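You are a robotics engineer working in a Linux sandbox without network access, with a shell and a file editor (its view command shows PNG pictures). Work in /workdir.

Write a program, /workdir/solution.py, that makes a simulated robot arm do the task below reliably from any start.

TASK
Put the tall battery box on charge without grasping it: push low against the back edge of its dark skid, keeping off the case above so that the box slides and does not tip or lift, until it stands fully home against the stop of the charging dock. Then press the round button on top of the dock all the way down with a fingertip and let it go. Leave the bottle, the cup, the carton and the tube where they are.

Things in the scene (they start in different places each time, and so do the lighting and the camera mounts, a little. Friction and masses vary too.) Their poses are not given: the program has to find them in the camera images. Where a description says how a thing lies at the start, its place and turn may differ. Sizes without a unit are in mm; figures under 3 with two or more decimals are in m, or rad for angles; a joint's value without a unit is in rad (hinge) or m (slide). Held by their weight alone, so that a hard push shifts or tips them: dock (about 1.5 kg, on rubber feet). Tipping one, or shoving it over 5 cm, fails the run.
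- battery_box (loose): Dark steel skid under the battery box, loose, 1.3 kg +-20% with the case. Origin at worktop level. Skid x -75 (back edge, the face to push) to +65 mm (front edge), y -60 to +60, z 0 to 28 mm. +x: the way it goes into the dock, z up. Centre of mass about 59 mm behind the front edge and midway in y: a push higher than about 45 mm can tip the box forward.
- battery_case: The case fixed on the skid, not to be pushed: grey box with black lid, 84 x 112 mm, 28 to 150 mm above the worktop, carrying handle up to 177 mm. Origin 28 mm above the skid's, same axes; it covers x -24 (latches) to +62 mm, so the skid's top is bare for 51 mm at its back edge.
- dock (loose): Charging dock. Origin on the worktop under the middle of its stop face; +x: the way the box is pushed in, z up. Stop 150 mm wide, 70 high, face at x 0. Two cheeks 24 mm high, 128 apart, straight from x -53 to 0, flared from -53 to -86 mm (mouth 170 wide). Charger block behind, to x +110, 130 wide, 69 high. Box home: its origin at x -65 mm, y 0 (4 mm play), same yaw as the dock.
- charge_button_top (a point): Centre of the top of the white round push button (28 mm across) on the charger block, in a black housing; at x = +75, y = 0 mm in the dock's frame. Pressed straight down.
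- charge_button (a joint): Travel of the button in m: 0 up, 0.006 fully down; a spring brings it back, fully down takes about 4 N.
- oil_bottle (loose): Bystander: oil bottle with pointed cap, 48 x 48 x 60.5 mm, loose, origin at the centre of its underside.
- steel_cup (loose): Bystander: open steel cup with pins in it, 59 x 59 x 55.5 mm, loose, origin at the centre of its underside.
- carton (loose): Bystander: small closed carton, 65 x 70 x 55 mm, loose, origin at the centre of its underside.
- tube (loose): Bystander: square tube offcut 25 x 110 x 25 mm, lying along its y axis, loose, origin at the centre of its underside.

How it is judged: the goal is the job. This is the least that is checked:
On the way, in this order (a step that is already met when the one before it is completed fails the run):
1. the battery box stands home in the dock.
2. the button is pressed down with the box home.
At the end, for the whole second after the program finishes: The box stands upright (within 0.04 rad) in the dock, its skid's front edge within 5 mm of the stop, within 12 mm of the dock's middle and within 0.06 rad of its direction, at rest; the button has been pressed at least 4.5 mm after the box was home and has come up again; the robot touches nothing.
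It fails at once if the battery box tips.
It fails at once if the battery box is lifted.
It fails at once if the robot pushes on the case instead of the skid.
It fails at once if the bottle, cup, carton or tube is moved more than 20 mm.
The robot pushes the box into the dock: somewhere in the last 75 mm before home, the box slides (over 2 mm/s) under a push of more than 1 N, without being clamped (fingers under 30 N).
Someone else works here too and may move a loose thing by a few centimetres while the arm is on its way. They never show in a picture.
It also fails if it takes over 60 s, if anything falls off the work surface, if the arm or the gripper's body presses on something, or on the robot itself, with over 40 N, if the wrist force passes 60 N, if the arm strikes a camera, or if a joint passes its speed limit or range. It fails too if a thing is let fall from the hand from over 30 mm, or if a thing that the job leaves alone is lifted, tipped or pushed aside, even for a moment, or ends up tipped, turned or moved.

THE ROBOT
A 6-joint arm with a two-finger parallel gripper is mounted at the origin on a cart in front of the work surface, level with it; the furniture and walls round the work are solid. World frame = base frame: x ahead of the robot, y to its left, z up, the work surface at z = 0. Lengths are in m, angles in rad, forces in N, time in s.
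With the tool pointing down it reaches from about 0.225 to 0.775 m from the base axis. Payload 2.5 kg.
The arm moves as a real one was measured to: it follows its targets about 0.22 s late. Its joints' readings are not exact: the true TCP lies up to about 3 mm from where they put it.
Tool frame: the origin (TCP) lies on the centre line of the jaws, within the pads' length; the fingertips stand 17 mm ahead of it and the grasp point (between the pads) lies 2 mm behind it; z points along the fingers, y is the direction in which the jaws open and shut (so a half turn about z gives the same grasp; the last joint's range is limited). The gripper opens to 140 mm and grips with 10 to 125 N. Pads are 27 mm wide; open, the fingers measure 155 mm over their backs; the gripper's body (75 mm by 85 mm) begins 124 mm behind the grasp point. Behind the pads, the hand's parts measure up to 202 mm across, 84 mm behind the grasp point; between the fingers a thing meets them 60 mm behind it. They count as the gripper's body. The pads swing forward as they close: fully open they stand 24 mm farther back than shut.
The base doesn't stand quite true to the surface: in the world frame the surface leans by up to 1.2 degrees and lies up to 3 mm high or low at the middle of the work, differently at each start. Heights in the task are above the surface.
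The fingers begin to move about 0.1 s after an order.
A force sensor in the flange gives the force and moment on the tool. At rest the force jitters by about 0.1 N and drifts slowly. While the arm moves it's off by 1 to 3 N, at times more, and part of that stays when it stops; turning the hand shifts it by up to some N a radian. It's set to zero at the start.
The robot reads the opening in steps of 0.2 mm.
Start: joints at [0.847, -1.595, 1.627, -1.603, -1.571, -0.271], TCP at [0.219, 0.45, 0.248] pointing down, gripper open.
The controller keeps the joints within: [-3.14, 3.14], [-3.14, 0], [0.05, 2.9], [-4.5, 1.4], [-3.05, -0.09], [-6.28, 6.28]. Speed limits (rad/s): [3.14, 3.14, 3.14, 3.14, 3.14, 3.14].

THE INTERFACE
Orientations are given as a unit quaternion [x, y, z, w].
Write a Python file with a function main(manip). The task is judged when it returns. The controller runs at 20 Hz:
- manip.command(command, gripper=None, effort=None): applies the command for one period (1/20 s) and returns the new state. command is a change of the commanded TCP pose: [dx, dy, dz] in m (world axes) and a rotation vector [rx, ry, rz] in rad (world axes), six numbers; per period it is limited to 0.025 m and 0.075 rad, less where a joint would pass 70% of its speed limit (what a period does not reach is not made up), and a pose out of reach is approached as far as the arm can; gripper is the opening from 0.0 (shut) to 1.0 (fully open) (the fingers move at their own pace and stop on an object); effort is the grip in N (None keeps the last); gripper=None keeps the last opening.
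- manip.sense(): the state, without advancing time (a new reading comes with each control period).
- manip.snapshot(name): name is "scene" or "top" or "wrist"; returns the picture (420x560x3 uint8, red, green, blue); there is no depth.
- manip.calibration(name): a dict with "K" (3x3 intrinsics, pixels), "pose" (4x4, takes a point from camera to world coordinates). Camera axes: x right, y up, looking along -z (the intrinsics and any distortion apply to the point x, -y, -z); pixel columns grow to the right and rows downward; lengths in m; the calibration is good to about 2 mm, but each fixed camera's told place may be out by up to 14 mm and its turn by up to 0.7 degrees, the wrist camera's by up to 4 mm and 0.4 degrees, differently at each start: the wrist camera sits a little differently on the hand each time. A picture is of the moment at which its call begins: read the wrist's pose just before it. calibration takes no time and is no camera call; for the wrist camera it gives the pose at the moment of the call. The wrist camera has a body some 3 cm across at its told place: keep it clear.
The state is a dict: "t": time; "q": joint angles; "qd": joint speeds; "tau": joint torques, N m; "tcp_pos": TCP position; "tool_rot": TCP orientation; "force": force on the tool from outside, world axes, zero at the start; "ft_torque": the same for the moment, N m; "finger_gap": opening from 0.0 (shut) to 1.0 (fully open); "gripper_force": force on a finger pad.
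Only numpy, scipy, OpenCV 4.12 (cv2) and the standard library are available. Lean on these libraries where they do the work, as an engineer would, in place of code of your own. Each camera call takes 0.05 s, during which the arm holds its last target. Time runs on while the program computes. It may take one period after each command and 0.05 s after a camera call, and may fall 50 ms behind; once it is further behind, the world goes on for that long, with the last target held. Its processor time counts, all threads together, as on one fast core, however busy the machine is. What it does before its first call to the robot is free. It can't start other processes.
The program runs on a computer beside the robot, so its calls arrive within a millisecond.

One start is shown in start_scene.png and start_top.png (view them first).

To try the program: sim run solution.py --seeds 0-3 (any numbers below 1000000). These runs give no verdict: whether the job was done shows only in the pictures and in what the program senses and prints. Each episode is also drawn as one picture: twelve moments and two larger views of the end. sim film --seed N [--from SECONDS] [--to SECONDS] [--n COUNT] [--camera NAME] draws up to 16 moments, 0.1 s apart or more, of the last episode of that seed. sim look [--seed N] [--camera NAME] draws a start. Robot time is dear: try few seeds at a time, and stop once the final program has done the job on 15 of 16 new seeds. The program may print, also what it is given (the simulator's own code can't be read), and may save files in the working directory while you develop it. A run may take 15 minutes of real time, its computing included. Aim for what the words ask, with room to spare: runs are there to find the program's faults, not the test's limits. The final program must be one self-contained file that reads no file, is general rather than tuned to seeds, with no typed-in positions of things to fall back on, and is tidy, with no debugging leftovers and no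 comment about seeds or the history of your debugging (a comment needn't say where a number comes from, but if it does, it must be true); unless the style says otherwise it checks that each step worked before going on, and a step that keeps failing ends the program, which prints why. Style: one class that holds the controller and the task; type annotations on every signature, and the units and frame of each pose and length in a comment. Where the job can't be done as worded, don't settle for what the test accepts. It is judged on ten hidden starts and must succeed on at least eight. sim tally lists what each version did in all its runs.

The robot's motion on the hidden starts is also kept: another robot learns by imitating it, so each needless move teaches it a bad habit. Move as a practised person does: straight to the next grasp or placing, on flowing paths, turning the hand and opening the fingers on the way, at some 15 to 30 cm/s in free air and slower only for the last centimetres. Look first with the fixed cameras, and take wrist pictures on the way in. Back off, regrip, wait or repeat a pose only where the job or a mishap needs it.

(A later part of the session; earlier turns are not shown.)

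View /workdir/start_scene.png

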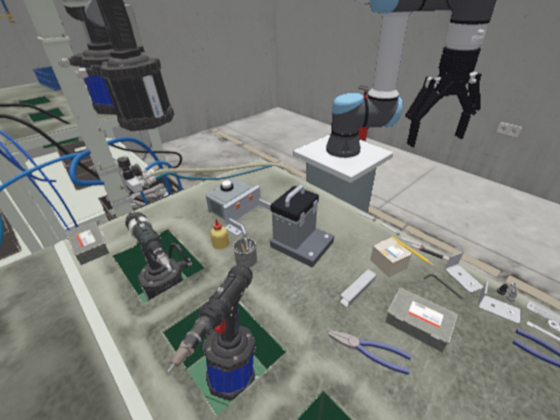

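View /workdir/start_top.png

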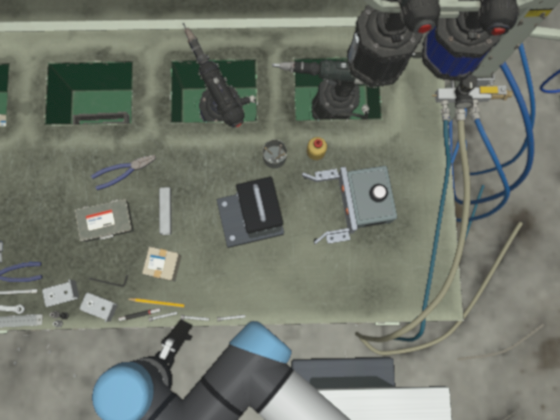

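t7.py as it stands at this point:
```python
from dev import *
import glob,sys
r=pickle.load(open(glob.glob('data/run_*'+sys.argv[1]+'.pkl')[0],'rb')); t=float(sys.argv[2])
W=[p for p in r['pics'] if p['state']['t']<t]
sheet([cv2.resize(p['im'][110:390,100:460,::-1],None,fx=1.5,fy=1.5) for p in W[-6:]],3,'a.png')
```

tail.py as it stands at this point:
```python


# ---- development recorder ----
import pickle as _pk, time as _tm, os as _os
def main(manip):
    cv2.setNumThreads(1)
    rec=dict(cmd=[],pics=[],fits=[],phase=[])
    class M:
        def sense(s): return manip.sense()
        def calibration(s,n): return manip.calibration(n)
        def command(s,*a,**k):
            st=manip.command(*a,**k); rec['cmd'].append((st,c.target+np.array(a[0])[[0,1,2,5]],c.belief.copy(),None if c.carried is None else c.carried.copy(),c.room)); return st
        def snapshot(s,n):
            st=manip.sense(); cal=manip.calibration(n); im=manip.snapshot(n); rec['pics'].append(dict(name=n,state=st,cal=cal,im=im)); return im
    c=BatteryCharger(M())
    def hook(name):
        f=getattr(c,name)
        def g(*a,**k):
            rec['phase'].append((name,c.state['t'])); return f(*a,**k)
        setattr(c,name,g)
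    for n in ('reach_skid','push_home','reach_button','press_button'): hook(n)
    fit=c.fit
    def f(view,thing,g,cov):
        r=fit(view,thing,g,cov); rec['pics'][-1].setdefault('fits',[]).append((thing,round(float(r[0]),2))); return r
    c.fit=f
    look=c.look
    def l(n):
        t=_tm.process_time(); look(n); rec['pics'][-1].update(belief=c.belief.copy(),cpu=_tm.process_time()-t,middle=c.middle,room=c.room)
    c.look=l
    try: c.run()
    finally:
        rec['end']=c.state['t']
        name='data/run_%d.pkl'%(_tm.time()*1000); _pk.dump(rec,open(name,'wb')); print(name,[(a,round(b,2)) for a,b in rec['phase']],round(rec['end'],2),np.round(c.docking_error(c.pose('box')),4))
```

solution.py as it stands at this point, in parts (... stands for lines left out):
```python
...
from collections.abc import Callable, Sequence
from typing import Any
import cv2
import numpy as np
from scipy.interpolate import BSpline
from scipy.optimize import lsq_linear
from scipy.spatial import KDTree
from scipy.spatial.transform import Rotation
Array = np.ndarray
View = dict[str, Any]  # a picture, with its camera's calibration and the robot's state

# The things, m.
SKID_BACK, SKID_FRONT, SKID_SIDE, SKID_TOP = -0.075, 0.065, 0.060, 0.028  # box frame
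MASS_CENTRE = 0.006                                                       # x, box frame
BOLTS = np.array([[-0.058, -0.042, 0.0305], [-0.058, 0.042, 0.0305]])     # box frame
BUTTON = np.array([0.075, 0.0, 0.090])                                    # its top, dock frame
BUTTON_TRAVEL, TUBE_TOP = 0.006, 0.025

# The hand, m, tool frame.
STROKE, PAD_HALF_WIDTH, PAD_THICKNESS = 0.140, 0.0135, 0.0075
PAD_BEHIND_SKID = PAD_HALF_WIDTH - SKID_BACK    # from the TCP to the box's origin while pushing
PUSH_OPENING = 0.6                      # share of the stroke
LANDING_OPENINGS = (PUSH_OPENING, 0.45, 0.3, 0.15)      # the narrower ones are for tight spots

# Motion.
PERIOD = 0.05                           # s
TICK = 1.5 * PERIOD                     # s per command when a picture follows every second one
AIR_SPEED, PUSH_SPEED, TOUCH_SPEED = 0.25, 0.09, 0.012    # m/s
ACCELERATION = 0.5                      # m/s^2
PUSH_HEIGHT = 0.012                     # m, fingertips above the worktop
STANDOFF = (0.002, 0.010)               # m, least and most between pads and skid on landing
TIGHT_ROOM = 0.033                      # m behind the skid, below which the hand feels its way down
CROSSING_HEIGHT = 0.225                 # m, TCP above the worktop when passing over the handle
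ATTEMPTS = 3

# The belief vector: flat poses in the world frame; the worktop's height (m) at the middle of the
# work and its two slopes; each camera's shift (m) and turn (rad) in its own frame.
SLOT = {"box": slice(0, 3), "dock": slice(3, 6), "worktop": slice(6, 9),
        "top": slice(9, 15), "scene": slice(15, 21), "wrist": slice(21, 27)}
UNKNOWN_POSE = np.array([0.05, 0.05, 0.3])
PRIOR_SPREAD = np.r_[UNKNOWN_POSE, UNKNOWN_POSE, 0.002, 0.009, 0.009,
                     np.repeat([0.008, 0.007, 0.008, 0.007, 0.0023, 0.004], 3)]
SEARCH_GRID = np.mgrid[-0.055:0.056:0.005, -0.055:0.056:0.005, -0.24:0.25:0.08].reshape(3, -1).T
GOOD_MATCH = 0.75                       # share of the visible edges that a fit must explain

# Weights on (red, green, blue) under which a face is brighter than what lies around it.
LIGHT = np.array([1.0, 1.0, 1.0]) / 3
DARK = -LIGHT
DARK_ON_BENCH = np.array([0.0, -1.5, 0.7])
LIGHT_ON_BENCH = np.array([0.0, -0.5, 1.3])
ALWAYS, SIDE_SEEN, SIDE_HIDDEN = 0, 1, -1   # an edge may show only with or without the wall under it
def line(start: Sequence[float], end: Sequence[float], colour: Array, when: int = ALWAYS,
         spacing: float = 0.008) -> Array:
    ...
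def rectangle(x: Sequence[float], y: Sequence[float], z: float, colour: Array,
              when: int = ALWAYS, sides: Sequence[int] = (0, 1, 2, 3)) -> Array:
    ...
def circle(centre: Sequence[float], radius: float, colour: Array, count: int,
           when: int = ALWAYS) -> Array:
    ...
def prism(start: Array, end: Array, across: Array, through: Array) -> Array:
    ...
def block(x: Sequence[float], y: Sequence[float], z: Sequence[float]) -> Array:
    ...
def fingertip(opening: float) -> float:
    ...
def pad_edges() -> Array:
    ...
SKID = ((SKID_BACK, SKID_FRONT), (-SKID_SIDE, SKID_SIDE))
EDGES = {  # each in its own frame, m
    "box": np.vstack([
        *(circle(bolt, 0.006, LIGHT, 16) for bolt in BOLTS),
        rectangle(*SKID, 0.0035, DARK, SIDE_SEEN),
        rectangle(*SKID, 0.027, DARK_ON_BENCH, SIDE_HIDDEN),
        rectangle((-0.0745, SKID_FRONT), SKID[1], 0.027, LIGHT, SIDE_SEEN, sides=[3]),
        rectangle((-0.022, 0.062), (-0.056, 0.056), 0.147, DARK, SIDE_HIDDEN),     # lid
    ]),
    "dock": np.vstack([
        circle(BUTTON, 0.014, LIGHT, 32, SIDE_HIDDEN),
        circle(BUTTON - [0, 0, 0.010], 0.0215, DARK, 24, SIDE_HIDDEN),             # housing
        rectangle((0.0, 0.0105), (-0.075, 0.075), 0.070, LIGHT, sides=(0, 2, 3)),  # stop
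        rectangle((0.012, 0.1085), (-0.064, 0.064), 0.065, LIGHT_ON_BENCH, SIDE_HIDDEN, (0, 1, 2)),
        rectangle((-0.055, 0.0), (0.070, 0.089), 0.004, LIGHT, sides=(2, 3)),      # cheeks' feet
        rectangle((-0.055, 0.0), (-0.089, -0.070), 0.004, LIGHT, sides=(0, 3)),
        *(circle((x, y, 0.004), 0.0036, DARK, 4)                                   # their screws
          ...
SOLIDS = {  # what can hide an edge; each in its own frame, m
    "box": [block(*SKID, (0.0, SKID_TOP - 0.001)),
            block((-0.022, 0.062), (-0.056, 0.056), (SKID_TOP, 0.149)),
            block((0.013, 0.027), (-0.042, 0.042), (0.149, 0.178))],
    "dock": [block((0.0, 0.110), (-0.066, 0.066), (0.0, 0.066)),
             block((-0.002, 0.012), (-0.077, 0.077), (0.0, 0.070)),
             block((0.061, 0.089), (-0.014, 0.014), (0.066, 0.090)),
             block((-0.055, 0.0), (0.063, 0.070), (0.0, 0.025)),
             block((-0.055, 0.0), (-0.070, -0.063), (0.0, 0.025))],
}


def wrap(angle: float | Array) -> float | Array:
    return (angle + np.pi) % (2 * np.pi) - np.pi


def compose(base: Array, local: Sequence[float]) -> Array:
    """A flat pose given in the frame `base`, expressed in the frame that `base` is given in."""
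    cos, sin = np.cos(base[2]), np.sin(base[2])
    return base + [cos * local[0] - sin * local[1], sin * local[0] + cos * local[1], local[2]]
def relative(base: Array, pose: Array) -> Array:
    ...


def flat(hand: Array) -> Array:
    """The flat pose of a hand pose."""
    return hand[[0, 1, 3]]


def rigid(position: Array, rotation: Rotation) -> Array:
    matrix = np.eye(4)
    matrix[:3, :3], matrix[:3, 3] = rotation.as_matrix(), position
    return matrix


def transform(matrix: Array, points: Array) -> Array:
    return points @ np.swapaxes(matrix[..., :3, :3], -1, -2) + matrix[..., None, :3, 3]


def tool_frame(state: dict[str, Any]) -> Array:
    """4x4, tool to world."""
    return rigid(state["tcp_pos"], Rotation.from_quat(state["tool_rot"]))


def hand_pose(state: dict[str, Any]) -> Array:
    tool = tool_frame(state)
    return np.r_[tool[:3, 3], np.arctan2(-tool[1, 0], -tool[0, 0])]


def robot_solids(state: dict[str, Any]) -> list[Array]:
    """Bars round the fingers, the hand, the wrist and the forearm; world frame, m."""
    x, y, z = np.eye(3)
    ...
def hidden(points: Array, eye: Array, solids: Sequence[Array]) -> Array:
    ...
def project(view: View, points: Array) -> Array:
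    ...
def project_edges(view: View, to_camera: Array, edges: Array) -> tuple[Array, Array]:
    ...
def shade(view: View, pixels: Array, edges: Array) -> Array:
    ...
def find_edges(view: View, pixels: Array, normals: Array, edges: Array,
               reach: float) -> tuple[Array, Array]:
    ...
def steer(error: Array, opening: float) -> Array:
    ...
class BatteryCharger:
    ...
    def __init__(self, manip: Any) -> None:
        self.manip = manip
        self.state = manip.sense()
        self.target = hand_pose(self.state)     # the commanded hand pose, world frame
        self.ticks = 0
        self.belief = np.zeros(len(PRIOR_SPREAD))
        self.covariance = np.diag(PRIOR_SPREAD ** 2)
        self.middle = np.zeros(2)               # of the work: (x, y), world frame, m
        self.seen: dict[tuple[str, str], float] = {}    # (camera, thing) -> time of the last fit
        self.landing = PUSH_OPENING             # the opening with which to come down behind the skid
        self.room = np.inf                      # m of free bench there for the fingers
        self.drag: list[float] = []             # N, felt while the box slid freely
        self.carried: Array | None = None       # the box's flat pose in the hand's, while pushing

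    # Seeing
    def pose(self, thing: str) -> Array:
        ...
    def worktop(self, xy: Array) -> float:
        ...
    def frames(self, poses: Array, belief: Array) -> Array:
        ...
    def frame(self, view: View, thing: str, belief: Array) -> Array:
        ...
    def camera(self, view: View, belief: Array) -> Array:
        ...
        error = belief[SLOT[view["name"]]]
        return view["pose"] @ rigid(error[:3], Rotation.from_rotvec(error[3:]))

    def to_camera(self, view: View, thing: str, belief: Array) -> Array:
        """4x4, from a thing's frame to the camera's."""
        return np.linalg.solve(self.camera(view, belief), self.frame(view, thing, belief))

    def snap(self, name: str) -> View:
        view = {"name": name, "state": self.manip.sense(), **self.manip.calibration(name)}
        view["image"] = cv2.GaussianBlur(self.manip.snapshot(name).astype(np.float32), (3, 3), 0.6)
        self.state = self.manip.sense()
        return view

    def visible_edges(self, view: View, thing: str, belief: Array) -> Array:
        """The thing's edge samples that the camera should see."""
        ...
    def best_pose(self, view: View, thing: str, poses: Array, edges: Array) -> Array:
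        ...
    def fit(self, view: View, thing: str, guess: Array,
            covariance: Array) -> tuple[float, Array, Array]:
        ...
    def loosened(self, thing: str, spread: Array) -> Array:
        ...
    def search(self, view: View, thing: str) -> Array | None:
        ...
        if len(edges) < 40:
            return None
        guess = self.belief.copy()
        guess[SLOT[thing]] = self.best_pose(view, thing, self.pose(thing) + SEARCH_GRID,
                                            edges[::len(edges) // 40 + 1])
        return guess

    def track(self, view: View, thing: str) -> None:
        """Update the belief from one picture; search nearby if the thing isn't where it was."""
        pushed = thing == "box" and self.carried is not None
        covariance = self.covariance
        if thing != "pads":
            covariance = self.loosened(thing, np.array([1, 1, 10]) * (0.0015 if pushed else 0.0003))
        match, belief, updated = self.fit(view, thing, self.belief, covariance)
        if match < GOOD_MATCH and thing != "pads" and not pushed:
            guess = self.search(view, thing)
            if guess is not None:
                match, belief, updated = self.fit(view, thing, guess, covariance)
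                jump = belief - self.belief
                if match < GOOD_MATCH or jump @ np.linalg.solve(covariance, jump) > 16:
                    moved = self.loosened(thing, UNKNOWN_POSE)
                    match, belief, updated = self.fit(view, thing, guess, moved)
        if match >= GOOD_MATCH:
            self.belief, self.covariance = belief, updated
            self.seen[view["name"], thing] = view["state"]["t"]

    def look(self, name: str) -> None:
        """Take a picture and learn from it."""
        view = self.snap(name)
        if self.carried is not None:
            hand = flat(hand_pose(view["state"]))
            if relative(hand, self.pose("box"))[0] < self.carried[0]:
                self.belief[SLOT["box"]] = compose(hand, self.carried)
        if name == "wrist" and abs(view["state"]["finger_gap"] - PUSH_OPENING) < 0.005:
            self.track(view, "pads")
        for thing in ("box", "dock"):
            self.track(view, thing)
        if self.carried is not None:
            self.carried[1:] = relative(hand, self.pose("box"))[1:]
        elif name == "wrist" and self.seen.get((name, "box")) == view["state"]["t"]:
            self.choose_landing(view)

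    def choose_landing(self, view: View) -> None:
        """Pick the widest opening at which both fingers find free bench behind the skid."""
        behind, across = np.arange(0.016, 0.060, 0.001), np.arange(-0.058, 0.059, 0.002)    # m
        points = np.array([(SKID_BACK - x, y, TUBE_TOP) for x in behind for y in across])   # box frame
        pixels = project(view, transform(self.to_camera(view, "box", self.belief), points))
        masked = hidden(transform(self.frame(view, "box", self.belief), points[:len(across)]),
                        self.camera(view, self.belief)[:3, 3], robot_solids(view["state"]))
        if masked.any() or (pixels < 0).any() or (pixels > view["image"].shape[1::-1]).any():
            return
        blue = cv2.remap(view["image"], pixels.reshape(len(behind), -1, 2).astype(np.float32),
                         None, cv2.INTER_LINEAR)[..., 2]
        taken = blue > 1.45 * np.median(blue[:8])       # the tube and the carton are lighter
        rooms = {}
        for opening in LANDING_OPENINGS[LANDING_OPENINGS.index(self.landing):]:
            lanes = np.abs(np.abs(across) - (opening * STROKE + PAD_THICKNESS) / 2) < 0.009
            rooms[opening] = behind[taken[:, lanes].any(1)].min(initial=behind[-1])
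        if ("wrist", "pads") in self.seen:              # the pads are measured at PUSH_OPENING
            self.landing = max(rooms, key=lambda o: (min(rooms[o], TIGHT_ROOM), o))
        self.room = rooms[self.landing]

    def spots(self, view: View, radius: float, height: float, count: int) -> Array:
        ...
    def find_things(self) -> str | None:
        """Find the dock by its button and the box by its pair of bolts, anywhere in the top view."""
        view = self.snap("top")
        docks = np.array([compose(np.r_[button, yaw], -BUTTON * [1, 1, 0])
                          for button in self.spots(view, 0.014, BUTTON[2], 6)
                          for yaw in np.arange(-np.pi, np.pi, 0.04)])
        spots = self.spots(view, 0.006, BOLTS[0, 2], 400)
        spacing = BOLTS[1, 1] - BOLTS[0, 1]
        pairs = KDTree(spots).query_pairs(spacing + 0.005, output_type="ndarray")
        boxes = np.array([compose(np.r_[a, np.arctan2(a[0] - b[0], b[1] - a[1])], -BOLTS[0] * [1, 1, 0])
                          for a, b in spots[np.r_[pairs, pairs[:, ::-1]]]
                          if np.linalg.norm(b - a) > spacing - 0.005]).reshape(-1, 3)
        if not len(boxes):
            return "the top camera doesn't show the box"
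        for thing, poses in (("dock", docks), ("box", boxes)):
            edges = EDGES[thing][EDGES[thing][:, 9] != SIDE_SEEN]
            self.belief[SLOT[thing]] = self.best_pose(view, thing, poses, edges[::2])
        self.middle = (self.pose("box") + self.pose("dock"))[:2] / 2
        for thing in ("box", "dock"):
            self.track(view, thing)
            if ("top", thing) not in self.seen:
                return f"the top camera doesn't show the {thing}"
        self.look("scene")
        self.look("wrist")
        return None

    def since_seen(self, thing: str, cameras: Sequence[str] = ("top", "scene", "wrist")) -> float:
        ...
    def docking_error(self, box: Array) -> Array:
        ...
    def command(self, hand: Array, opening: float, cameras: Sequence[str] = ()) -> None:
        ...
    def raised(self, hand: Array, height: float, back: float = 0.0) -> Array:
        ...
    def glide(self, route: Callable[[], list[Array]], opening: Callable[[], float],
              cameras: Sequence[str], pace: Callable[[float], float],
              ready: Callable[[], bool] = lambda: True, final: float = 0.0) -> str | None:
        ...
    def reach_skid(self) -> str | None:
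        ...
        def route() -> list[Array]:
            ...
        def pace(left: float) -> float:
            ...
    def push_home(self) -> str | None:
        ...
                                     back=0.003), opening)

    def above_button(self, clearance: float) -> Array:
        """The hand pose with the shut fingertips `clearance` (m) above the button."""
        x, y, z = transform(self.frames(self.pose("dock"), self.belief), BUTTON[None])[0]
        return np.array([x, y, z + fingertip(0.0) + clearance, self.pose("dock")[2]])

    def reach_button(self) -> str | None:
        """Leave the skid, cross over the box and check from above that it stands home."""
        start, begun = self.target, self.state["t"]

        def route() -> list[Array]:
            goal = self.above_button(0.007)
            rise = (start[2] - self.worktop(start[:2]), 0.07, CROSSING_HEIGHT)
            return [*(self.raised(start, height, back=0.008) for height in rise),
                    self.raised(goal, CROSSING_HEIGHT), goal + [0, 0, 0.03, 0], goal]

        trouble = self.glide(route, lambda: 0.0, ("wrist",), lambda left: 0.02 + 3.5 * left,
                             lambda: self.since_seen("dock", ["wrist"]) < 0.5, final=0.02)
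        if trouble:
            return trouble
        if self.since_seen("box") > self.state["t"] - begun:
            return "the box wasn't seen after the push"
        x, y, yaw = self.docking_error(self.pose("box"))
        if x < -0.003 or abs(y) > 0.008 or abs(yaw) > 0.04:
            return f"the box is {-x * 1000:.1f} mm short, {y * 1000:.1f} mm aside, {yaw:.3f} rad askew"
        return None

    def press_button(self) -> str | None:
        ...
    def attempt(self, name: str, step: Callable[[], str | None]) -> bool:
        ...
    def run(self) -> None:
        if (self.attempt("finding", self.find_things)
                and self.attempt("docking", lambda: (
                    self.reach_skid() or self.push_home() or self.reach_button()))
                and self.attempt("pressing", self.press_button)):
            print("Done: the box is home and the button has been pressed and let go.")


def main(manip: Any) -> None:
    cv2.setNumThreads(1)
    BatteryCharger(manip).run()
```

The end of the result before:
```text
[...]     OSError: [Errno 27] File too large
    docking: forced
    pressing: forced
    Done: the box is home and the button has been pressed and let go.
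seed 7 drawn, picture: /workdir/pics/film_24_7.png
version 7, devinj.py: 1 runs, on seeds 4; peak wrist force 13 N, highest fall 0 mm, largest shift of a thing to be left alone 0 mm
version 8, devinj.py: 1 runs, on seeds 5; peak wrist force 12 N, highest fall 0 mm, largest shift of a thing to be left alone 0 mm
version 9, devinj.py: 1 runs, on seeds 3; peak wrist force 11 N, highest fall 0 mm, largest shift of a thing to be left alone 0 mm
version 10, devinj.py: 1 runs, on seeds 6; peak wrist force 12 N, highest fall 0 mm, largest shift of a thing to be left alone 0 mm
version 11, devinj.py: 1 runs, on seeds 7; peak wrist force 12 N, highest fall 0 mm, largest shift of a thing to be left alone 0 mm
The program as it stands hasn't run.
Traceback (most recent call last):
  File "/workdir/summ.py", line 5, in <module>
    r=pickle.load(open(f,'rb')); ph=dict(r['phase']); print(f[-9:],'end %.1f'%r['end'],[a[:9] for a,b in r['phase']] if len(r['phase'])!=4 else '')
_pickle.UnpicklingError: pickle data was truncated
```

```bash
cd /workdir; rm $(ls data/run_* | tail -1); python3 - <<'E'
import pickle,glob,numpy as np
for f in sorted(glob.glob('data/run_*'))[-8:]:
    r=pickle.load(open(f,'rb')); ph=dict(r['phase'])
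    t=[p['state']['t'] for p in r['pics'] if dict(p.get('fits',[])).get('box',0)>=.75 and ph['push_home']-1<p['state']['t']<ph['reach_button']]
    print(f[-9:],'longest time without seeing the box in the push %.2f'%np.diff(t).max())
E
python3 - <<'E'
s=open('/workdir/solution.py').read()
def rep(a,b):
    global s
    assert s.count(a)==1,a; s=s.replace(a,b)
def between(a,b,new):
    global s
    i=s.index(a); j=s.index(b,i); s=s[:i]+new+s[j:]
between("        self.manip = manip","    # Seeing",'''        self.manip = manip
        self.state = manip.sense()
        self.target = hand_pose(self.state)     # the commanded hand pose, world frame
        self.opening = PUSH_OPENING             # the commanded share of the stroke
        self.ticks = 0
        self.belief = np.zeros(len(PRIOR_SPREAD))
        self.covariance = np.diag(PRIOR_SPREAD ** 2)
        self.middle = np.zeros(2)               # of the work: (x, y), world frame, m
        self.seen: dict[tuple[str, str], float] = {}    # (camera, thing) -> time of the last fit, s
        self.room = np.inf                      # m of free bench for the fingers behind the skid
        self.carried: Array | None = None       # while pushing: the box's flat pose in the hand's
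        self.drag: list[float] = []             # N, felt while the box slid freely

''')
between("    def look(self","    def choose_landing",'''    def look(self, name: str) -> None:
        """Take a picture and learn from it."""
        view = self.snap(name)
        hand = flat(hand_pose(view["state"]))
        if self.carried is not None and relative(hand, self.pose("box"))[0] < self.carried[0]:
            self.belief[SLOT["box"]] = compose(hand, self.carried)
        if name == "wrist" and abs(view["state"]["finger_gap"] - PUSH_OPENING) < 0.005:
            self.track(view, "pads")
        box_seen = self.track(view, "box")
        self.track(view, "dock")
        if self.carried is not None:
            self.carried[1:] = relative(hand, self.pose("box"))[1:]
        elif name == "wrist" and box_seen and self.opening > 0:
            self.choose_landing(view)

''')
rep('''    def track(self, view: View, thing: str) -> None:
        """Update the belief from one picture; search nearby if the thing isn't where it was."""''','''    def track(self, view: View, thing: str) -> bool:
        """Fit the thing in one picture, searching nearby if it has been moved; True if found."""''')
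rep('''            self.seen[view["name"], thing] = view["state"]["t"]
''','''            self.seen[view["name"], thing] = view["state"]["t"]
        return match >= GOOD_MATCH
''')
rep('''            self.track(view, thing)
            if ("top", thing) not in self.seen:
''','''            if not self.track(view, thing):
''')
between("        rooms = {}","    def spots",'''        choices = []
        for opening in LANDING_OPENINGS:
            lanes = np.abs(np.abs(across) - (opening * STROKE + PAD_THICKNESS) / 2) < 0.009
            room = behind[taken[:, lanes].any(1)].min(initial=behind[-1])
            # The fingers only ever narrow, and not before the pads have been measured.
            if opening == self.opening or (opening < self.opening and ("wrist", "pads") in self.seen):
                choices.append((min(room, TIGHT_ROOM), opening, room))
        _, self.opening, self.room = max(choices)

''')
between("    # Moving","def main",'''    # Moving

    def command(self, hand: Array, cameras: Sequence[str] = ()) -> None:
        """Step towards a hand pose; after every second step, look with the next camera."""
        step = hand - self.target
        step[:3] *= MAX_STEP / max(MAX_STEP, np.linalg.norm(step[:3]))
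        step[3] = np.clip(wrap(step[3]), -MAX_TURN, MAX_TURN)
        self.state = self.manip.command([*step[:3], 0.0, 0.0, step[3]], gripper=self.opening)
        self.target = self.target + step
        self.ticks += 1
        if cameras and self.ticks % 2 == 0:
            self.look(cameras[self.ticks // 2 % len(cameras)])

    def hand_at(self, place: Array, height: float, back: float = 0.0) -> Array:
        """The hand pose `back` m behind a flat pose (world frame), TCP `height` m over the worktop."""
        x, y, heading = compose(place, [-back, 0, 0])
        return np.array([x, y, self.worktop(place[:2]) + height, heading])

    def above_button(self, clearance: float) -> Array:
        """The hand pose with the shut fingertips `clearance` m above the button."""
        x, y, z = transform(self.frames(self.pose("dock"), self.belief), BUTTON[None])[0]
        return np.array([x, y, z + fingertip(0.0) + clearance, self.pose("dock")[2]])

    def glide(self, route: Callable[[], list[Array]], cameras: Sequence[str] = (),
              watched: str = "", final: float = 0.0) -> str | None:
        """Fly a spline along the hand poses of `route`, which may shift as pictures come in.

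        The last `final` metres are entered only while the wrist camera sees the watched thing,
        and are guarded by force. Returns what went wrong, or None.
        """
        points = np.array([self.target, *route()])
        points[:, 3] = np.unwrap(points[:, 3])
        knots = np.r_[0, 0, np.linspace(0, 1, len(points) - 1), 1, 1]
        marks = np.linspace(0, 1, 200)
        tick = TICK if cameras else PERIOD
        deadline, rest = self.state["t"] + 8.0, self.state["force"][2]
        progress = speed = 0.0
        while progress < 1:
            shift = np.array(route()) - points[1:]
            shift[:, 3] = wrap(shift[:, 3])
            unsettled = np.linalg.norm(shift[-1] * [1, 1, 1, 0.06])     # m; a turn counts at 60 mm
            points[1:] += shift * 0.010 / max(0.010, unsettled)
            curve = BSpline(knots, points, 2)
            length = np.r_[0, np.linalg.norm(np.diff(curve(marks)[:, :3], axis=0), axis=1).cumsum()]
            done = np.interp(progress, marks, length)
            left = length[-1] - done
            blocked = self.state["force"][2] - rest > 6.0
            if left < final and (blocked or unsettled > 0.012):
                self.command(hand_pose(self.state) + [0, 0, 0.01, 0])
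                return "the fingers met something" if blocked else f"the {watched} moved too late"
            if self.state["t"] > deadline:
                return f"the wrist camera doesn't show the {watched}"
            creep = final if self.room < TIGHT_ROOM else 0.0            # m to be flown slowly
            limit = min(AIR_SPEED, ARRIVAL_SPEED + BRAKING * max(0.0, left - creep))
            if watched and left >= final and (
                    unsettled > 0.006 or self.since_seen(watched, ["wrist"]) > 0.5):
                limit = min(limit, BRAKING * (left - final))
            speed = min(speed + ACCELERATION * tick, limit)
            progress = np.interp(done + speed * tick, length, marks)
            self.command(curve(progress), cameras)
        return None

    # The task; each step returns what went wrong, or None

    def reach_skid(self) -> str | None:
        """Bring the spread fingertips down behind the skid."""
        start = flat(self.target)
        low = self.target[2] - self.worktop(start[:2]) < CROSSING_HEIGHT
        beyond = relative(self.pose("box"), start)[0] > SKID_FRONT
        self.opening = PUSH_OPENING

        def route() -> list[Array]:
            standoff = np.clip(self.room / 2 - PAD_HALF_WIDTH, *STANDOFF)
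            goal = compose(self.pose("box"), [-HAND_TO_BOX - standoff, 0, 0])
            if low and beyond:
                way = [self.hand_at(place, CROSSING_HEIGHT) for place in (start, goal)]
            elif low:
                way = [self.hand_at(start, 0.15)]
            else:
                way = [self.hand_at(goal, 0.19, back=standoff)]
            return way + [self.hand_at(goal, height)
                          for height in (0.13, 0.08, PUSH_HEIGHT + fingertip(self.opening))]

        return self.glide(route, ("scene", "wrist"), "box", final=0.055)

    def push_home(self) -> str | None:
        """Slide the box along a steered path until the stop holds it."""
        self.carried = relative(flat(self.target), self.pose("box"))
        travel = HAND_TO_BOX - self.carried[0]      # m since the pads met the skid
        self.carried[0] = HAND_TO_BOX
        rest, speed, landing = self.state["force"], 0.0, self.opening
        felt: list[float] = []                      # N, against the push
        try:
            while True:
                # The arm lags: steer the box where the commands put it, judge it where it is.
                box = compose(flat(self.target), self.carried)
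                error = self.docking_error(box)
                gap = -self.docking_error(compose(flat(hand_pose(self.state)), self.carried))[0]
                felt.append((rest - self.state["force"])[:2] @ [np.cos(box[2]), np.sin(box[2])])
                if travel > 0.008 and gap > 0.006:
                    self.drag.append(felt[-1])
                drag = np.median(self.drag[-15:] or [MOST_DRAG])
                if gap < -0.005 or (gap < 0.004 and felt[-1] > drag + STOP_FORCE):
                    return None
                if min(felt[-3:]) > drag + JAM_FORCE or felt[-1] > MAX_PUSH:
                    return f"the box jammed {gap * 1000:.0f} mm short of the stop"
                if self.since_seen("box") > 0.9 or travel > 0.3:
                    return "the box was lost on the way"
                limit = min(PUSH_SPEED, TOUCH_SPEED + 2.5 * max(0.0, -error[0] - 0.004))
                speed = min(speed + 0.15 * TICK, limit, 0.03 if travel < 0 else limit)
                motion = np.array([1.0, 0.0, 0.0]) if travel < 0 else steer(error, self.opening)
                travel += speed * TICK
                self.opening = np.interp(travel, [0.010, 0.035], [landing, PUSH_OPENING])
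                place = compose(compose(box, motion * speed * TICK),
                                relative(self.carried, np.zeros(3)))
                self.command(self.hand_at(place, PUSH_HEIGHT + fingertip(self.opening)),
                             ("wrist", "top", "wrist", "scene"))
        finally:
            self.carried, self.room = None, np.inf
            self.command(self.hand_at(flat(hand_pose(self.state)),
                                      PUSH_HEIGHT + fingertip(self.opening), back=0.003))

    def reach_button(self) -> str | None:
        """Leave the skid, cross over the box and check from above that it stands home."""
        start, begun = flat(self.target), self.state["t"]
        rise = (PUSH_HEIGHT + fingertip(self.opening), 0.07, CROSSING_HEIGHT)   # m over the worktop
        self.opening = 0.0

        def route() -> list[Array]:
            goal = self.above_button(0.007)
            return [*(self.hand_at(start, height, back=0.008) for height in rise),
                    self.hand_at(flat(goal), CROSSING_HEIGHT), goal + [0, 0, 0.03, 0], goal]

        trouble = self.glide(route, ("wrist",), "dock", final=0.02)
        if trouble:
            return trouble
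        if self.since_seen("box") > self.state["t"] - begun:
            return "the box wasn't seen after the push"
        x, y, yaw = self.docking_error(self.pose("box"))
        if x < -0.003 or abs(y) > 0.008 or abs(yaw) > 0.04:
            return f"the box is {-x * 1000:.1f} mm short, {y * 1000:.1f} mm aside, {yaw:.3f} rad askew"
        return None

    def dock_box(self) -> str | None:
        """Push the box home, and end with the fingertips over the button."""
        return self.reach_skid() or self.push_home() or self.reach_button()

    def press_button(self) -> str | None:
        """Press straight down until the button bottoms out, then let it go."""
        rest, top = self.state["force"][2], self.above_button(0.0)
        touch = -np.inf     # the TCP's z at first contact, world frame, m

        def route() -> list[Array]:
            return [top, self.above_button(0.035)]

        while self.state["force"][2] - rest < PRESS_FORCE and self.target[2] > top[2] - 0.014:
            if self.state["gripper_force"] > 0.3:
                touch = max(touch, self.state["tcp_pos"][2])
            speed = 0.004 if self.target[2] < touch - BUTTON_TRAVEL + 0.0005 else 0.015     # m/s
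            self.command(self.target - [0, 0, speed * PERIOD, 0])
        felt, stroke = self.state["force"][2] - rest, max(0.0, touch - self.state["tcp_pos"][2])
        self.command(hand_pose(self.state))
        self.glide(route)
        if felt < PRESS_FORCE or stroke < 0.8 * BUTTON_TRAVEL:
            return f"the button didn't go all the way down ({felt:.1f} N after {stroke * 1000:.1f} mm)"
        return None

    def attempt(self, name: str, step: Callable[[], str | None]) -> bool:
        """Try a step until it reports no trouble, at most ATTEMPTS times."""
        for _ in range(ATTEMPTS):
            trouble = step()
            if trouble is None:
                return True
            print(f"{name}: {trouble}")
        print(f"Stopped: {name} failed {ATTEMPTS} times.")
        return False

    def run(self) -> None:
        """Do the whole job."""
        if (self.attempt("finding", self.find_things) and self.attempt("docking", self.dock_box)
                and self.attempt("pressing", self.press_button)):
            print("Done: the box is home and the button has been pressed and let go.")


''')
rep("PAD_BEHIND_SKID = PAD_HALF_WIDTH - SKID_BACK    # from the TCP to the box's origin while pushing","HAND_TO_BOX = PAD_HALF_WIDTH - SKID_BACK    # from the TCP to the box's origin while pushing")
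between("AIR_SPEED, PUSH_SPEED","PUSH_HEIGHT =",'''MAX_STEP, MAX_TURN = 0.022, 0.07        # m and rad per command
AIR_SPEED, ARRIVAL_SPEED = 0.25, 0.02   # m/s
PUSH_SPEED, TOUCH_SPEED = 0.09, 0.012   # m/s
ACCELERATION = 0.5                      # m/s^2
BRAKING = 3.5                           # m/s of speed allowed per m left to go
''')
rep("ATTEMPTS = 3\n",'''ATTEMPTS = 3

# Forces, N.
MOST_DRAG = 8.0                         # of the sliding box; assumed until it has been felt
STOP_FORCE, JAM_FORCE = 2.5, 4.5        # over the drag; little more would slide the dock
MAX_PUSH = 25.0
PRESS_FORCE = 7.0                       # well over the button's spring
''')
rep("BUTTON_TRAVEL, TUBE_TOP = 0.006, 0.025","BUTTON_TRAVEL = 0.006\nTUBE_TOP = 0.025                                                          # above the worktop")
rep("UNKNOWN_POSE = np.array([0.05, 0.05, 0.3])","UNKNOWN_POSE = np.array([0.05, 0.05, 0.3])      # spread of a flat pose that has to be found")
rep("SEARCH_GRID = np","# Changes of flat pose, world frame, among which a thing that was moved is sought.\nSEARCH_GRID = np")
rep("def wrap(angle: float | Array) -> float | Array:\n",'def wrap(angle: float | Array) -> float | Array:\n    """The angle (rad) brought within half a turn of zero."""\n')
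rep("rotation: Rotation) -> Array:\n",'rotation: Rotation) -> Array:\n    """4x4 of a frame at this position (m) and rotation."""\n')
rep("def transform(matrix: Array, points: Array) -> Array:\n",'def transform(matrix: Array, points: Array) -> Array:\n    """Points (n x 3, m) mapped by one 4x4 or by each of a stack."""\n')
rep("def hand_pose(state: dict[str, Any]) -> Array:\n",'def hand_pose(state: dict[str, Any]) -> Array:\n    """The measured hand pose, world frame."""\n')
rep("    def snap(self, name: str) -> View:\n",'    def snap(self, name: str) -> View:\n        """A picture, with the camera\'s and the robot\'s pose at its moment."""\n')
rep("def main(manip: Any) -> None:\n",'def main(manip: Any) -> None:\n    """Entry point."""\n')
open('/workdir/solution.py','w').write(s)
E
sed -i 's/_pk.dump(rec,open(name/rec["pics"]=rec["pics"][:95]; _pk.dump(rec,open(name/' tail.py; awk 'length>105' solution.py; wc -l solution.py; sed -n 1,470p solution.py
```

```text
55406.pkl longest time without seeing the box in the push 0.30
34373.pkl longest time without seeing the box in the push 0.45
39298.pkl longest time without seeing the box in the push 0.30
61016.pkl longest time without seeing the box in the push 0.30
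94369.pkl longest time without seeing the box in the push 0.30
38400.pkl longest time without seeing the box in the push 0.30
75702.pkl longest time without seeing the box in the push 0.30
17496.pkl longest time without seeing the box in the push 0.30
730 solution.py
"""Push the battery box into its charging dock, then press the dock's button.

Seeing: edge models of the box, the dock and the finger pads are fitted to the pictures of all
three cameras. One Kalman filter holds the poses, the lean of the worktop and the mounting errors.
Pushing: two spread fingertips bear on the skid's back edge, so that the box follows the hand,
and a short look-ahead steers it between the cheeks. The stop and the button are found by force.

Units are m, rad, s and N; picture coordinates are in pixels. Frames:
  world  the robot's base: x ahead, y left, z up
  box    on the worktop under the skid: x the way it goes into the dock, z up
  dock   on the worktop under the middle of the stop face: x the way the box goes in, z up
  tool   at the TCP: z along the fingers, y across the jaws; -x is the way the hand pushes
A "flat pose" is (x, y, yaw); a "hand pose" is (x, y, z, heading) of the TCP in the world frame,
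with the fingers pointing down and heading the yaw of the tool's -x axis.
"""
from collections.abc import Callable, Sequence
from typing import Any

import cv2
import numpy as np
from scipy.interpolate import BSpline
from scipy.optimize import lsq_linear
from scipy.spatial import KDTree
from scipy.spatial.transform import Rotation

Array = np.ndarray
View = dict[str, Any]  # a picture, with its camera's calibration and the robot's state

# The things, m.
SKID_BACK, SKID_FRONT, SKID_SIDE, SKID_TOP = -0.075, 0.065, 0.060, 0.028  # box frame
MASS_CENTRE = 0.006                                                       # x, box frame
BOLTS = np.array([[-0.058, -0.042, 0.0305], [-0.058, 0.042, 0.0305]])     # box frame
BUTTON = np.array([0.075, 0.0, 0.090])                                    # its top, dock frame
BUTTON_TRAVEL = 0.006
TUBE_TOP = 0.025                                                          # above the worktop

# The hand, m, tool frame.
STROKE, PAD_HALF_WIDTH, PAD_THICKNESS = 0.140, 0.0135, 0.0075
HAND_TO_BOX = PAD_HALF_WIDTH - SKID_BACK    # from the TCP to the box's origin while pushing
PUSH_OPENING = 0.6                      # share of the stroke
LANDING_OPENINGS = (PUSH_OPENING, 0.45, 0.3, 0.15)      # the narrower ones are for tight spots

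# Motion.
PERIOD = 0.05                           # s
TICK = 1.5 * PERIOD                     # s per command when a picture follows every second one
MAX_STEP, MAX_TURN = 0.022, 0.07        # m and rad per command
AIR_SPEED, ARRIVAL_SPEED = 0.25, 0.02   # m/s
PUSH_SPEED, TOUCH_SPEED = 0.09, 0.012   # m/s
ACCELERATION = 0.5                      # m/s^2
BRAKING = 3.5                           # m/s of speed allowed per m left to go
PUSH_HEIGHT = 0.012                     # m, fingertips above the worktop
STANDOFF = (0.002, 0.010)               # m, least and most between pads and skid on landing
TIGHT_ROOM = 0.033                      # m behind the skid, below which the hand feels its way down
CROSSING_HEIGHT = 0.225                 # m, TCP above the worktop when passing over the handle
ATTEMPTS = 3

# Forces, N.
MOST_DRAG = 8.0                         # of the sliding box; assumed until it has been felt
STOP_FORCE, JAM_FORCE = 2.5, 4.5        # over the drag; little more would slide the dock
MAX_PUSH = 25.0
PRESS_FORCE = 7.0                       # well over the button's spring

# The belief vector: flat poses in the world frame; the worktop's height (m) at the middle of the
# work and its two slopes; each camera's shift (m) and turn (rad) in its own frame.
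SLOT = {"box": slice(0, 3), "dock": slice(3, 6), "worktop": slice(6, 9),
        "top": slice(9, 15), "scene": slice(15, 21), "wrist": slice(21, 27)}
UNKNOWN_POSE = np.array([0.05, 0.05, 0.3])      # spread of a flat pose that has to be found
PRIOR_SPREAD = np.r_[UNKNOWN_POSE, UNKNOWN_POSE, 0.002, 0.009, 0.009,
                     np.repeat([0.008, 0.007, 0.008, 0.007, 0.0023, 0.004], 3)]
# Changes of flat pose, world frame, among which a thing that was moved is sought.
SEARCH_GRID = np.mgrid[-0.055:0.056:0.005, -0.055:0.056:0.005, -0.24:0.25:0.08].reshape(3, -1).T
GOOD_MATCH = 0.75                       # share of the visible edges that a fit must explain

# Weights on (red, green, blue) under which a face is brighter than what lies around it.
LIGHT = np.array([1.0, 1.0, 1.0]) / 3
DARK = -LIGHT
DARK_ON_BENCH = np.array([0.0, -1.5, 0.7])
LIGHT_ON_BENCH = np.array([0.0, -0.5, 1.3])
ALWAYS, SIDE_SEEN, SIDE_HIDDEN = 0, 1, -1   # an edge may show only with or without the wall under it


def line(start: Sequence[float], end: Sequence[float], colour: Array, when: int = ALWAYS,
         spacing: float = 0.008) -> Array:
    """Samples (point, tangent, colour, when) along an edge with its face on the left; m."""
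    span = np.subtract(end, start)
    length = np.linalg.norm(span)
    count = max(2, round(length / spacing))
    points = start + np.outer((np.arange(count) + 1) / (count + 1), span)
    return np.c_[points, np.tile(np.r_[span / length, colour, when], (count, 1))]


def rectangle(x: Sequence[float], y: Sequence[float], z: float, colour: Array,
              when: int = ALWAYS, sides: Sequence[int] = (0, 1, 2, 3)) -> Array:
    """Edge samples round a level rectangle (m); sides 0 to 3 face -y, +x, +y and -x."""
    corners = [(x[0], y[0], z), (x[1], y[0], z), (x[1], y[1], z), (x[0], y[1], z)]
    return np.vstack([line(corners[i], corners[(i + 1) % 4], colour, when) for i in sides])


def circle(centre: Sequence[float], radius: float, colour: Array, count: int,
           when: int = ALWAYS) -> Array:
    """Edge samples round a level circle (m)."""
    angle = np.linspace(0, 2 * np.pi, count, endpoint=False)
    cos, sin, zero = np.cos(angle), np.sin(angle), np.zeros(count)
    return np.c_[centre + radius * np.c_[cos, sin, zero], -sin, cos, zero,
                 np.tile(np.r_[colour, when], (count, 1))]


def prism(start: Array, end: Array, across: Array, through: Array) -> Array:
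    """The 4x4 map from the cube [-1, 1]^3 to a bar with the two given half-width vectors (m)."""
    return np.r_[np.c_[(end - start) / 2, across, through, (start + end) / 2], [[0, 0, 0, 1]]]


def block(x: Sequence[float], y: Sequence[float], z: Sequence[float]) -> Array:
    """The 4x4 map from the cube [-1, 1]^3 to the block with these limits (m)."""
    low, high = np.array([x, y, z]).T
    solid = np.diag(np.r_[(high - low) / 2, 1])
    solid[:3, 3] = (low + high) / 2
    return solid


def fingertip(opening: float) -> float:
    """The fingertips' z (m) in the tool frame; they swing back as the fingers open."""
    return 0.017 - 0.024 * max(0.0, opening) ** 2.4


def pad_edges() -> Array:
    """Edge samples of the two fingertips at PUSH_OPENING as the wrist camera sees them; tool frame."""
    blur = 0.0009   # m by which the black pads look smaller than they are
    x, y, z = PAD_HALF_WIDTH - blur, PUSH_OPENING * STROKE / 2 + blur, fingertip(PUSH_OPENING)
    outer = y + PAD_THICKNESS
    edges = [((-x, -y, z), (x, -y, z)), ((x, -y, z), (x, -outer, z)),
             ((x, y, z), (-x, y, z)), ((x, outer, z), (x, y, z))]
    return np.vstack([line(a, b, DARK, spacing=0.0025) for a, b in edges])


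SKID = ((SKID_BACK, SKID_FRONT), (-SKID_SIDE, SKID_SIDE))
EDGES = {  # each in its own frame, m
    "box": np.vstack([
        *(circle(bolt, 0.006, LIGHT, 16) for bolt in BOLTS),
        rectangle(*SKID, 0.0035, DARK, SIDE_SEEN),
        rectangle(*SKID, 0.027, DARK_ON_BENCH, SIDE_HIDDEN),
        rectangle((-0.0745, SKID_FRONT), SKID[1], 0.027, LIGHT, SIDE_SEEN, sides=[3]),
        rectangle((-0.022, 0.062), (-0.056, 0.056), 0.147, DARK, SIDE_HIDDEN),     # lid
    ]),
    "dock": np.vstack([
        circle(BUTTON, 0.014, LIGHT, 32, SIDE_HIDDEN),
        circle(BUTTON - [0, 0, 0.010], 0.0215, DARK, 24, SIDE_HIDDEN),             # housing
        rectangle((0.0, 0.0105), (-0.075, 0.075), 0.070, LIGHT, sides=(0, 2, 3)),  # stop
        rectangle((0.012, 0.1085), (-0.064, 0.064), 0.065, LIGHT_ON_BENCH, SIDE_HIDDEN, (0, 1, 2)),
        rectangle((-0.055, 0.0), (0.070, 0.089), 0.004, LIGHT, sides=(2, 3)),      # cheeks' feet
        rectangle((-0.055, 0.0), (-0.089, -0.070), 0.004, LIGHT, sides=(0, 3)),
        *(circle((x, y, 0.004), 0.0036, DARK, 4)                                   # their screws
          for x in (-0.0425, -0.0125) for y in (-0.0795, 0.0795)),
    ]),
    "pads": pad_edges(),
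}
SOLIDS = {  # what can hide an edge; each in its own frame, m
    "box": [block(*SKID, (0.0, SKID_TOP - 0.001)),
            block((-0.022, 0.062), (-0.056, 0.056), (SKID_TOP, 0.149)),
            block((0.013, 0.027), (-0.042, 0.042), (0.149, 0.178))],
    "dock": [block((0.0, 0.110), (-0.066, 0.066), (0.0, 0.066)),
             block((-0.002, 0.012), (-0.077, 0.077), (0.0, 0.070)),
             block((0.061, 0.089), (-0.014, 0.014), (0.066, 0.090)),
             block((-0.055, 0.0), (0.063, 0.070), (0.0, 0.025)),
             block((-0.055, 0.0), (-0.070, -0.063), (0.0, 0.025))],
}


def wrap(angle: float | Array) -> float | Array:
    """The angle (rad) brought within half a turn of zero."""
    return (angle + np.pi) % (2 * np.pi) - np.pi


def compose(base: Array, local: Sequence[float]) -> Array:
    """A flat pose given in the frame `base`, expressed in the frame that `base` is given in."""
    cos, sin = np.cos(base[2]), np.sin(base[2])
    return base + [cos * local[0] - sin * local[1], sin * local[0] + cos * local[1], local[2]]


def relative(base: Array, pose: Array) -> Array:
    """The flat pose `pose` expressed in the frame `base`."""
    cos, sin = np.cos(base[2]), np.sin(base[2])
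    x, y, yaw = pose - base
    return np.array([cos * x + sin * y, cos * y - sin * x, wrap(yaw)])


def flat(hand: Array) -> Array:
    """The flat pose of a hand pose."""
    return hand[[0, 1, 3]]


def rigid(position: Array, rotation: Rotation) -> Array:
    """4x4 of a frame at this position (m) and rotation."""
    matrix = np.eye(4)
    matrix[:3, :3], matrix[:3, 3] = rotation.as_matrix(), position
    return matrix


def transform(matrix: Array, points: Array) -> Array:
    """Points (n x 3, m) mapped by one 4x4 or by each of a stack."""
    return points @ np.swapaxes(matrix[..., :3, :3], -1, -2) + matrix[..., None, :3, 3]


def tool_frame(state: dict[str, Any]) -> Array:
    """4x4, tool to world."""
    return rigid(state["tcp_pos"], Rotation.from_quat(state["tool_rot"]))


def hand_pose(state: dict[str, Any]) -> Array:
    """The measured hand pose, world frame."""
    tool = tool_frame(state)
    return np.r_[tool[:3, 3], np.arctan2(-tool[1, 0], -tool[0, 0])]


def robot_solids(state: dict[str, Any]) -> list[Array]:
    """Bars round the fingers, the hand, the wrist and the forearm; world frame, m."""
    x, y, z = np.eye(3)
    inner = state["finger_gap"] * STROKE / 2
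    tip = fingertip(state["finger_gap"])
    parts = [block((-0.040, 0.040), (-0.048, 0.048), (-0.38, -0.160))]
    for side in (y, -y):
        knuckle = side * (inner + 0.022) + z * (tip - 0.062)
        parts += [prism(side * (inner + 0.004) + z * (tip + 0.003),
                        side * (inner + 0.006) + z * (tip - 0.066), 0.017 * x, 0.007 * y),
                  prism(knuckle, side * 0.028 - 0.160 * z, 0.020 * x, 0.020 * y),
                  prism(knuckle + side * 0.010 - 0.008 * z, side * 0.050 - 0.160 * z,
                        0.016 * x, 0.014 * y)]
    pan, lift = state["q"][:2]
    out, left = np.array([[np.cos(pan), np.sin(pan), 0], [-np.sin(pan), np.cos(pan), 0]])
    elbow = 0.425 * (np.cos(lift) * out - np.sin(lift) * z) + 0.1625 * z
    bend = state["tcp_pos"] + 0.32 * z - 0.10 * out
    wrist = bend - 0.133 * left
    return [*(tool_frame(state) @ part for part in parts),
            prism(elbow, wrist, 0.05 * left, 0.05 * z),
            prism(wrist - 0.06 * left, bend + 0.07 * left, 0.055 * out, 0.055 * z),
            prism(bend, bend + 0.15 * out, 0.05 * left, 0.055 * z)]


def hidden(points: Array, eye: Array, solids: Sequence[Array]) -> Array:
    """Which points have a solid between them and the eye; all in the world frame, m."""
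    to_cube = np.linalg.inv(solids)
    sight = eye - points
    near = transform(to_cube, points + 0.007 * sight / np.linalg.norm(sight, axis=1)[:, None])
    ray = transform(to_cube, eye[None]) - near + 1e-12
    limits = np.stack([(-1 - near) / ray, (1 - near) / ray])
    enter, leave = limits.min(0).max(-1), limits.max(0).min(-1)
    return ((enter < leave) & (leave > 0) & (enter < 1)).any(0)


def project(view: View, points: Array) -> Array:
    """Pixels of points given in the camera's frame (m)."""
    depth = np.maximum(-points[..., 2:], 0.01)
    return points[..., :2] * [1, -1] / depth * np.diag(view["K"])[:2] + view["K"][:2, 2]


def project_edges(view: View, to_camera: Array, edges: Array) -> tuple[Array, Array]:
    """Pixels of edge samples, and unit normals in the picture that point into their faces."""
    pixels = project(view, transform(to_camera, edges[:, :3]))
    along = project(view, transform(to_camera, edges[:, :3] + 0.001 * edges[:, 3:6])) - pixels
    return pixels, along[..., ::-1] * [1, -1] / np.linalg.norm(along, axis=-1, keepdims=True)


def shade(view: View, pixels: Array, edges: Array) -> Array:
    """The picture at pixels (rows x samples x 2), weighted by each sample's colour."""
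    colours = cv2.remap(view["image"], pixels.astype(np.float32), None, cv2.INTER_LINEAR,
                        borderMode=cv2.BORDER_REPLICATE)
    return np.einsum("rsc,sc->rs", colours, edges[:, 6:9])


def find_edges(view: View, pixels: Array, normals: Array, edges: Array,
               reach: float) -> tuple[Array, Array]:
    """How far (pixels) along each normal the picture's edge lies, and whether there is one."""
    steps = np.arange(-reach - 1.5, reach + 1.6, 0.5)
    profile = shade(view, pixels + steps[:, None, None] * normals, edges)
    rise, steps = (profile[4:] - profile[:-4]) / 2, steps[2:-2]
    before, here, after = rise[:-2], rise[1:-1], rise[2:]
    peaks = (here >= before) & (here > after) & (here > 3.0)
    merit = peaks * np.sqrt(np.abs(here)) / (1 + (steps[1:-1, None] / reach) ** 2)
    best = merit.argmax(0), np.arange(len(edges))
    bend = np.minimum(before[best] - 2 * here[best] + after[best], -1e-6)
    found = peaks[best]
    return found * (steps[1:-1][best[0]] + 0.25 * (before[best] - after[best]) / bend), found


def steer(error: Array, opening: float) -> Array:
    """The box's motion (forward, sideways, turn) per metre pushed, in its own frame.

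    `error` is the flat pose of the middle of its front edge in the dock frame. The choice at each
    step ahead is the slant of the push and the place where its line crosses the back edge. While
    the one stays inside the pads' friction cone and the other between the fingers, the box
    follows the hand.
    """
    count, step, gyration = 12, 0.012, 0.07     # steps ahead; m each; m, of the skid's friction
    slant, offset = 0.45, opening * STROKE / 2  # bounds: sideways per forward; m from the middle
    turn = np.array([(SKID_BACK - MASS_CENTRE) * slant, -offset]) / gyration ** 2
    drift = np.array([slant, 0.0])
    total = step * np.tril(np.ones((count, count)))
    yaw = np.kron(total, turn)
    side = (np.kron(total, drift + (SKID_FRONT - MASS_CENTRE) * turn)
            + (total - step / 2 * np.eye(count)) @ yaw)
    ahead = total.sum(1)
    side_weight = np.interp(error[0] + ahead, [-0.11, -0.06], [40.0, 400.0])
    yaw_weight = np.interp(error[0] + ahead, [-0.07, -0.02], [12.0, 25.0])
    plan = lsq_linear(
        np.r_[side_weight[:, None] * side, yaw_weight[:, None] * yaw, np.eye(2 * count)],
        -np.r_[side_weight * (error[1] + ahead * np.sin(error[2])), yaw_weight * error[2],
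               np.zeros(2 * count)], bounds=(-1, 1), method="bvls").x[:2]
    return np.array([1.0, drift @ plan - MASS_CENTRE * turn @ plan, turn @ plan])


class BatteryCharger:
    """The controller and the task."""

    def __init__(self, manip: Any) -> None:
        self.manip = manip
        self.state = manip.sense()
        self.target = hand_pose(self.state)     # the commanded hand pose, world frame
        self.opening = PUSH_OPENING             # the commanded share of the stroke
        self.ticks = 0
        self.belief = np.zeros(len(PRIOR_SPREAD))
        self.covariance = np.diag(PRIOR_SPREAD ** 2)
        self.middle = np.zeros(2)               # of the work: (x, y), world frame, m
        self.seen: dict[tuple[str, str], float] = {}    # (camera, thing) -> time of the last fit, s
        self.room = np.inf                      # m of free bench for the fingers behind the skid
        self.carried: Array | None = None       # while pushing: the box's flat pose in the hand's
        self.drag: list[float] = []             # N, felt while the box slid freely

    # Seeing

    def pose(self, thing: str) -> Array:
        """Flat pose, world frame."""
        return self.belief[SLOT[thing]].copy()

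    def worktop(self, xy: Array) -> float:
        """The worktop's z (m) at a place in the world frame."""
        return self.belief[SLOT["worktop"]] @ np.r_[1, xy - self.middle]

    def frames(self, poses: Array, belief: Array) -> Array:
        """4x4 maps into the world frame for things that stand at these flat poses."""
        height, *slope = belief[SLOT["worktop"]]
        lean = cv2.Rodrigues(np.array([slope[1], -slope[0], 0.0]))[0]
        cos, sin = np.cos(poses[..., 2:]), np.sin(poses[..., 2:])
        frames = np.zeros((*poses.shape[:-1], 4, 4))
        frames[..., :3, 0] = cos * lean[:, 0] + sin * lean[:, 1]
        frames[..., :3, 1] = cos * lean[:, 1] - sin * lean[:, 0]
        frames[..., :3, 2] = lean[:, 2]
        frames[..., :2, 3] = poses[..., :2]
        frames[..., 2, 3] = height + (poses[..., :2] - self.middle) @ slope
        frames[..., 3, 3] = 1
        return frames

    def frame(self, view: View, thing: str, belief: Array) -> Array:
        """4x4, from a thing's frame to the world frame."""
        if thing == "pads":
            return tool_frame(view["state"])
        return self.frames(belief[SLOT[thing]], belief)

    def camera(self, view: View, belief: Array) -> Array:
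        """4x4, camera to world, with the mounting error taken out."""
        error = belief[SLOT[view["name"]]]
        return view["pose"] @ rigid(error[:3], Rotation.from_rotvec(error[3:]))

    def to_camera(self, view: View, thing: str, belief: Array) -> Array:
        """4x4, from a thing's frame to the camera's."""
        return np.linalg.solve(self.camera(view, belief), self.frame(view, thing, belief))

    def snap(self, name: str) -> View:
        """A picture, with the camera's and the robot's pose at its moment."""
        view = {"name": name, "state": self.manip.sense(), **self.manip.calibration(name)}
        view["image"] = cv2.GaussianBlur(self.manip.snapshot(name).astype(np.float32), (3, 3), 0.6)
        self.state = self.manip.sense()
        return view

    def visible_edges(self, view: View, thing: str, belief: Array) -> Array:
        """The thing's edge samples that the camera should see."""
        edges = EDGES[thing]
        if thing == "pads":
            return edges
        frame, camera = self.frame(view, thing, belief), self.camera(view, belief)
        sight = np.linalg.solve(frame, camera)[:3, 3] - edges[:, :3]
        side_seen = np.sign(sight[:, 0] * edges[:, 4] - sight[:, 1] * edges[:, 3])
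        points = transform(frame, edges[:, :3])
        pixels = project(view, transform(np.linalg.inv(camera), points))
        inside = ((pixels > 4) & (pixels < np.array(view["image"].shape[1::-1]) - 5)).all(1)
        solids = robot_solids(view["state"]) + [
            self.frame(view, name, belief) @ solid for name in SOLIDS for solid in SOLIDS[name]]
        return edges[(edges[:, 9] * side_seen >= 0) & inside & ~hidden(points, camera[:3, 3], solids)]

    def best_pose(self, view: View, thing: str, poses: Array, edges: Array) -> Array:
        """Of many flat poses (world frame), the one whose edges show the most contrast."""
        to_camera = np.linalg.inv(self.camera(view, self.belief)) @ self.frames(poses, self.belief)
        inward = np.cross([0, 0, 0.003], edges[:, 3:6])
        inner, outer = (shade(view, project(view, transform(to_camera, edges[:, :3] + shift)), edges)
                        for shift in (inward, -inward))
        return poses[np.clip(inner - outer, -10, 25).sum(1).argmax()]

    def fit(self, view: View, thing: str, guess: Array,
            covariance: Array) -> tuple[float, Array, Array]:
        """Iterated Kalman update from `guess`: (share of edges matched, belief, covariance)."""
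        edges = self.visible_edges(view, thing, guess)
        if len(edges) < 20:
            return 0.0, self.belief, self.covariance
        belief, prior = guess.copy(), np.linalg.inv(covariance)
        to_camera = self.to_camera(view, thing, belief)
        pixels, normals = project_edges(view, to_camera, edges)
        nudged = np.array([self.to_camera(view, thing, belief + nudge)
                           for nudge in 1e-5 * np.eye(len(belief))])
        motion = (project(view, transform(nudged, edges[:, :3])) - pixels) / 1e-5
        jacobian = (motion * normals).sum(-1).T
        scale = view["K"][0, 0] / -transform(to_camera, edges[:, :3])[:, 2]     # pixels per m
        noise = np.maximum(1.0, 0.0008 * scale)     # pixels: the picture's blur or the model's error
        for reach in (max(3.0, round(0.007 * scale.mean())), 2.5, 2.5):
            pixels, normals = project_edges(view, self.to_camera(view, thing, belief), edges)
            offset, found = find_edges(view, pixels, normals, edges, reach)
            miss = offset
            for tolerance in (reach, reach / 2, reach / 4):
                weight = found / noise ** 2 / (1 + (miss / tolerance) ** 2)
                information = prior + jacobian.T * weight @ jacobian
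                change = np.linalg.solve(
                    information, jacobian.T @ (weight * offset) + prior @ (self.belief - belief))
                miss = offset - jacobian @ change
            belief += change
        return np.mean(found & (np.abs(miss) < noise)), belief, np.linalg.inv(information)

    def loosened(self, thing: str, spread: Array) -> Array:
        """The covariance, allowing for a further move of the thing by about `spread`."""
        covariance = self.covariance.copy()
        covariance[SLOT[thing], SLOT[thing]] += np.diag(np.square(spread))
        return covariance

    def search(self, view: View, thing: str) -> Array | None:
        """The belief with the thing put at its likeliest pose nearby; None if too little shows."""
        edges = self.visible_edges(view, thing, self.belief)
        if len(edges) < 40:
            return None
        guess = self.belief.copy()
        guess[SLOT[thing]] = self.best_pose(view, thing, self.pose(thing) + SEARCH_GRID,
                                            edges[::len(edges) // 40 + 1])
        return guess

    def track(self, view: View, thing: str) -> bool:
        """Fit the thing in one picture, searching nearby if it has been moved; True if found."""
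        pushed = thing == "box" and self.carried is not None
        covariance = self.covariance
        if thing != "pads":
            covariance = self.loosened(thing, np.array([1, 1, 10]) * (0.0015 if pushed else 0.0003))
        match, belief, updated = self.fit(view, thing, self.belief, covariance)
        if match < GOOD_MATCH and thing != "pads" and not pushed:
            guess = self.search(view, thing)
            if guess is not None:
                match, belief, updated = self.fit(view, thing, guess, covariance)
                jump = belief - self.belief
                if match < GOOD_MATCH or jump @ np.linalg.solve(covariance, jump) > 16:
                    moved = self.loosened(thing, UNKNOWN_POSE)
                    match, belief, updated = self.fit(view, thing, guess, moved)
        if match >= GOOD_MATCH:
            self.belief, self.covariance = belief, updated
            self.seen[view["name"], thing] = view["state"]["t"]
        return match >= GOOD_MATCH

    def look(self, name: str) -> None:
        """Take a picture and learn from it."""
        view = self.snap(name)
        hand = flat(hand_pose(view["state"]))
        if self.carried is not None and relative(hand, self.pose("box"))[0] < self.carried[0]:
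            self.belief[SLOT["box"]] = compose(hand, self.carried)
        if name == "wrist" and abs(view["state"]["finger_gap"] - PUSH_OPENING) < 0.005:
            self.track(view, "pads")
        box_seen = self.track(view, "box")
        self.track(view, "dock")
```

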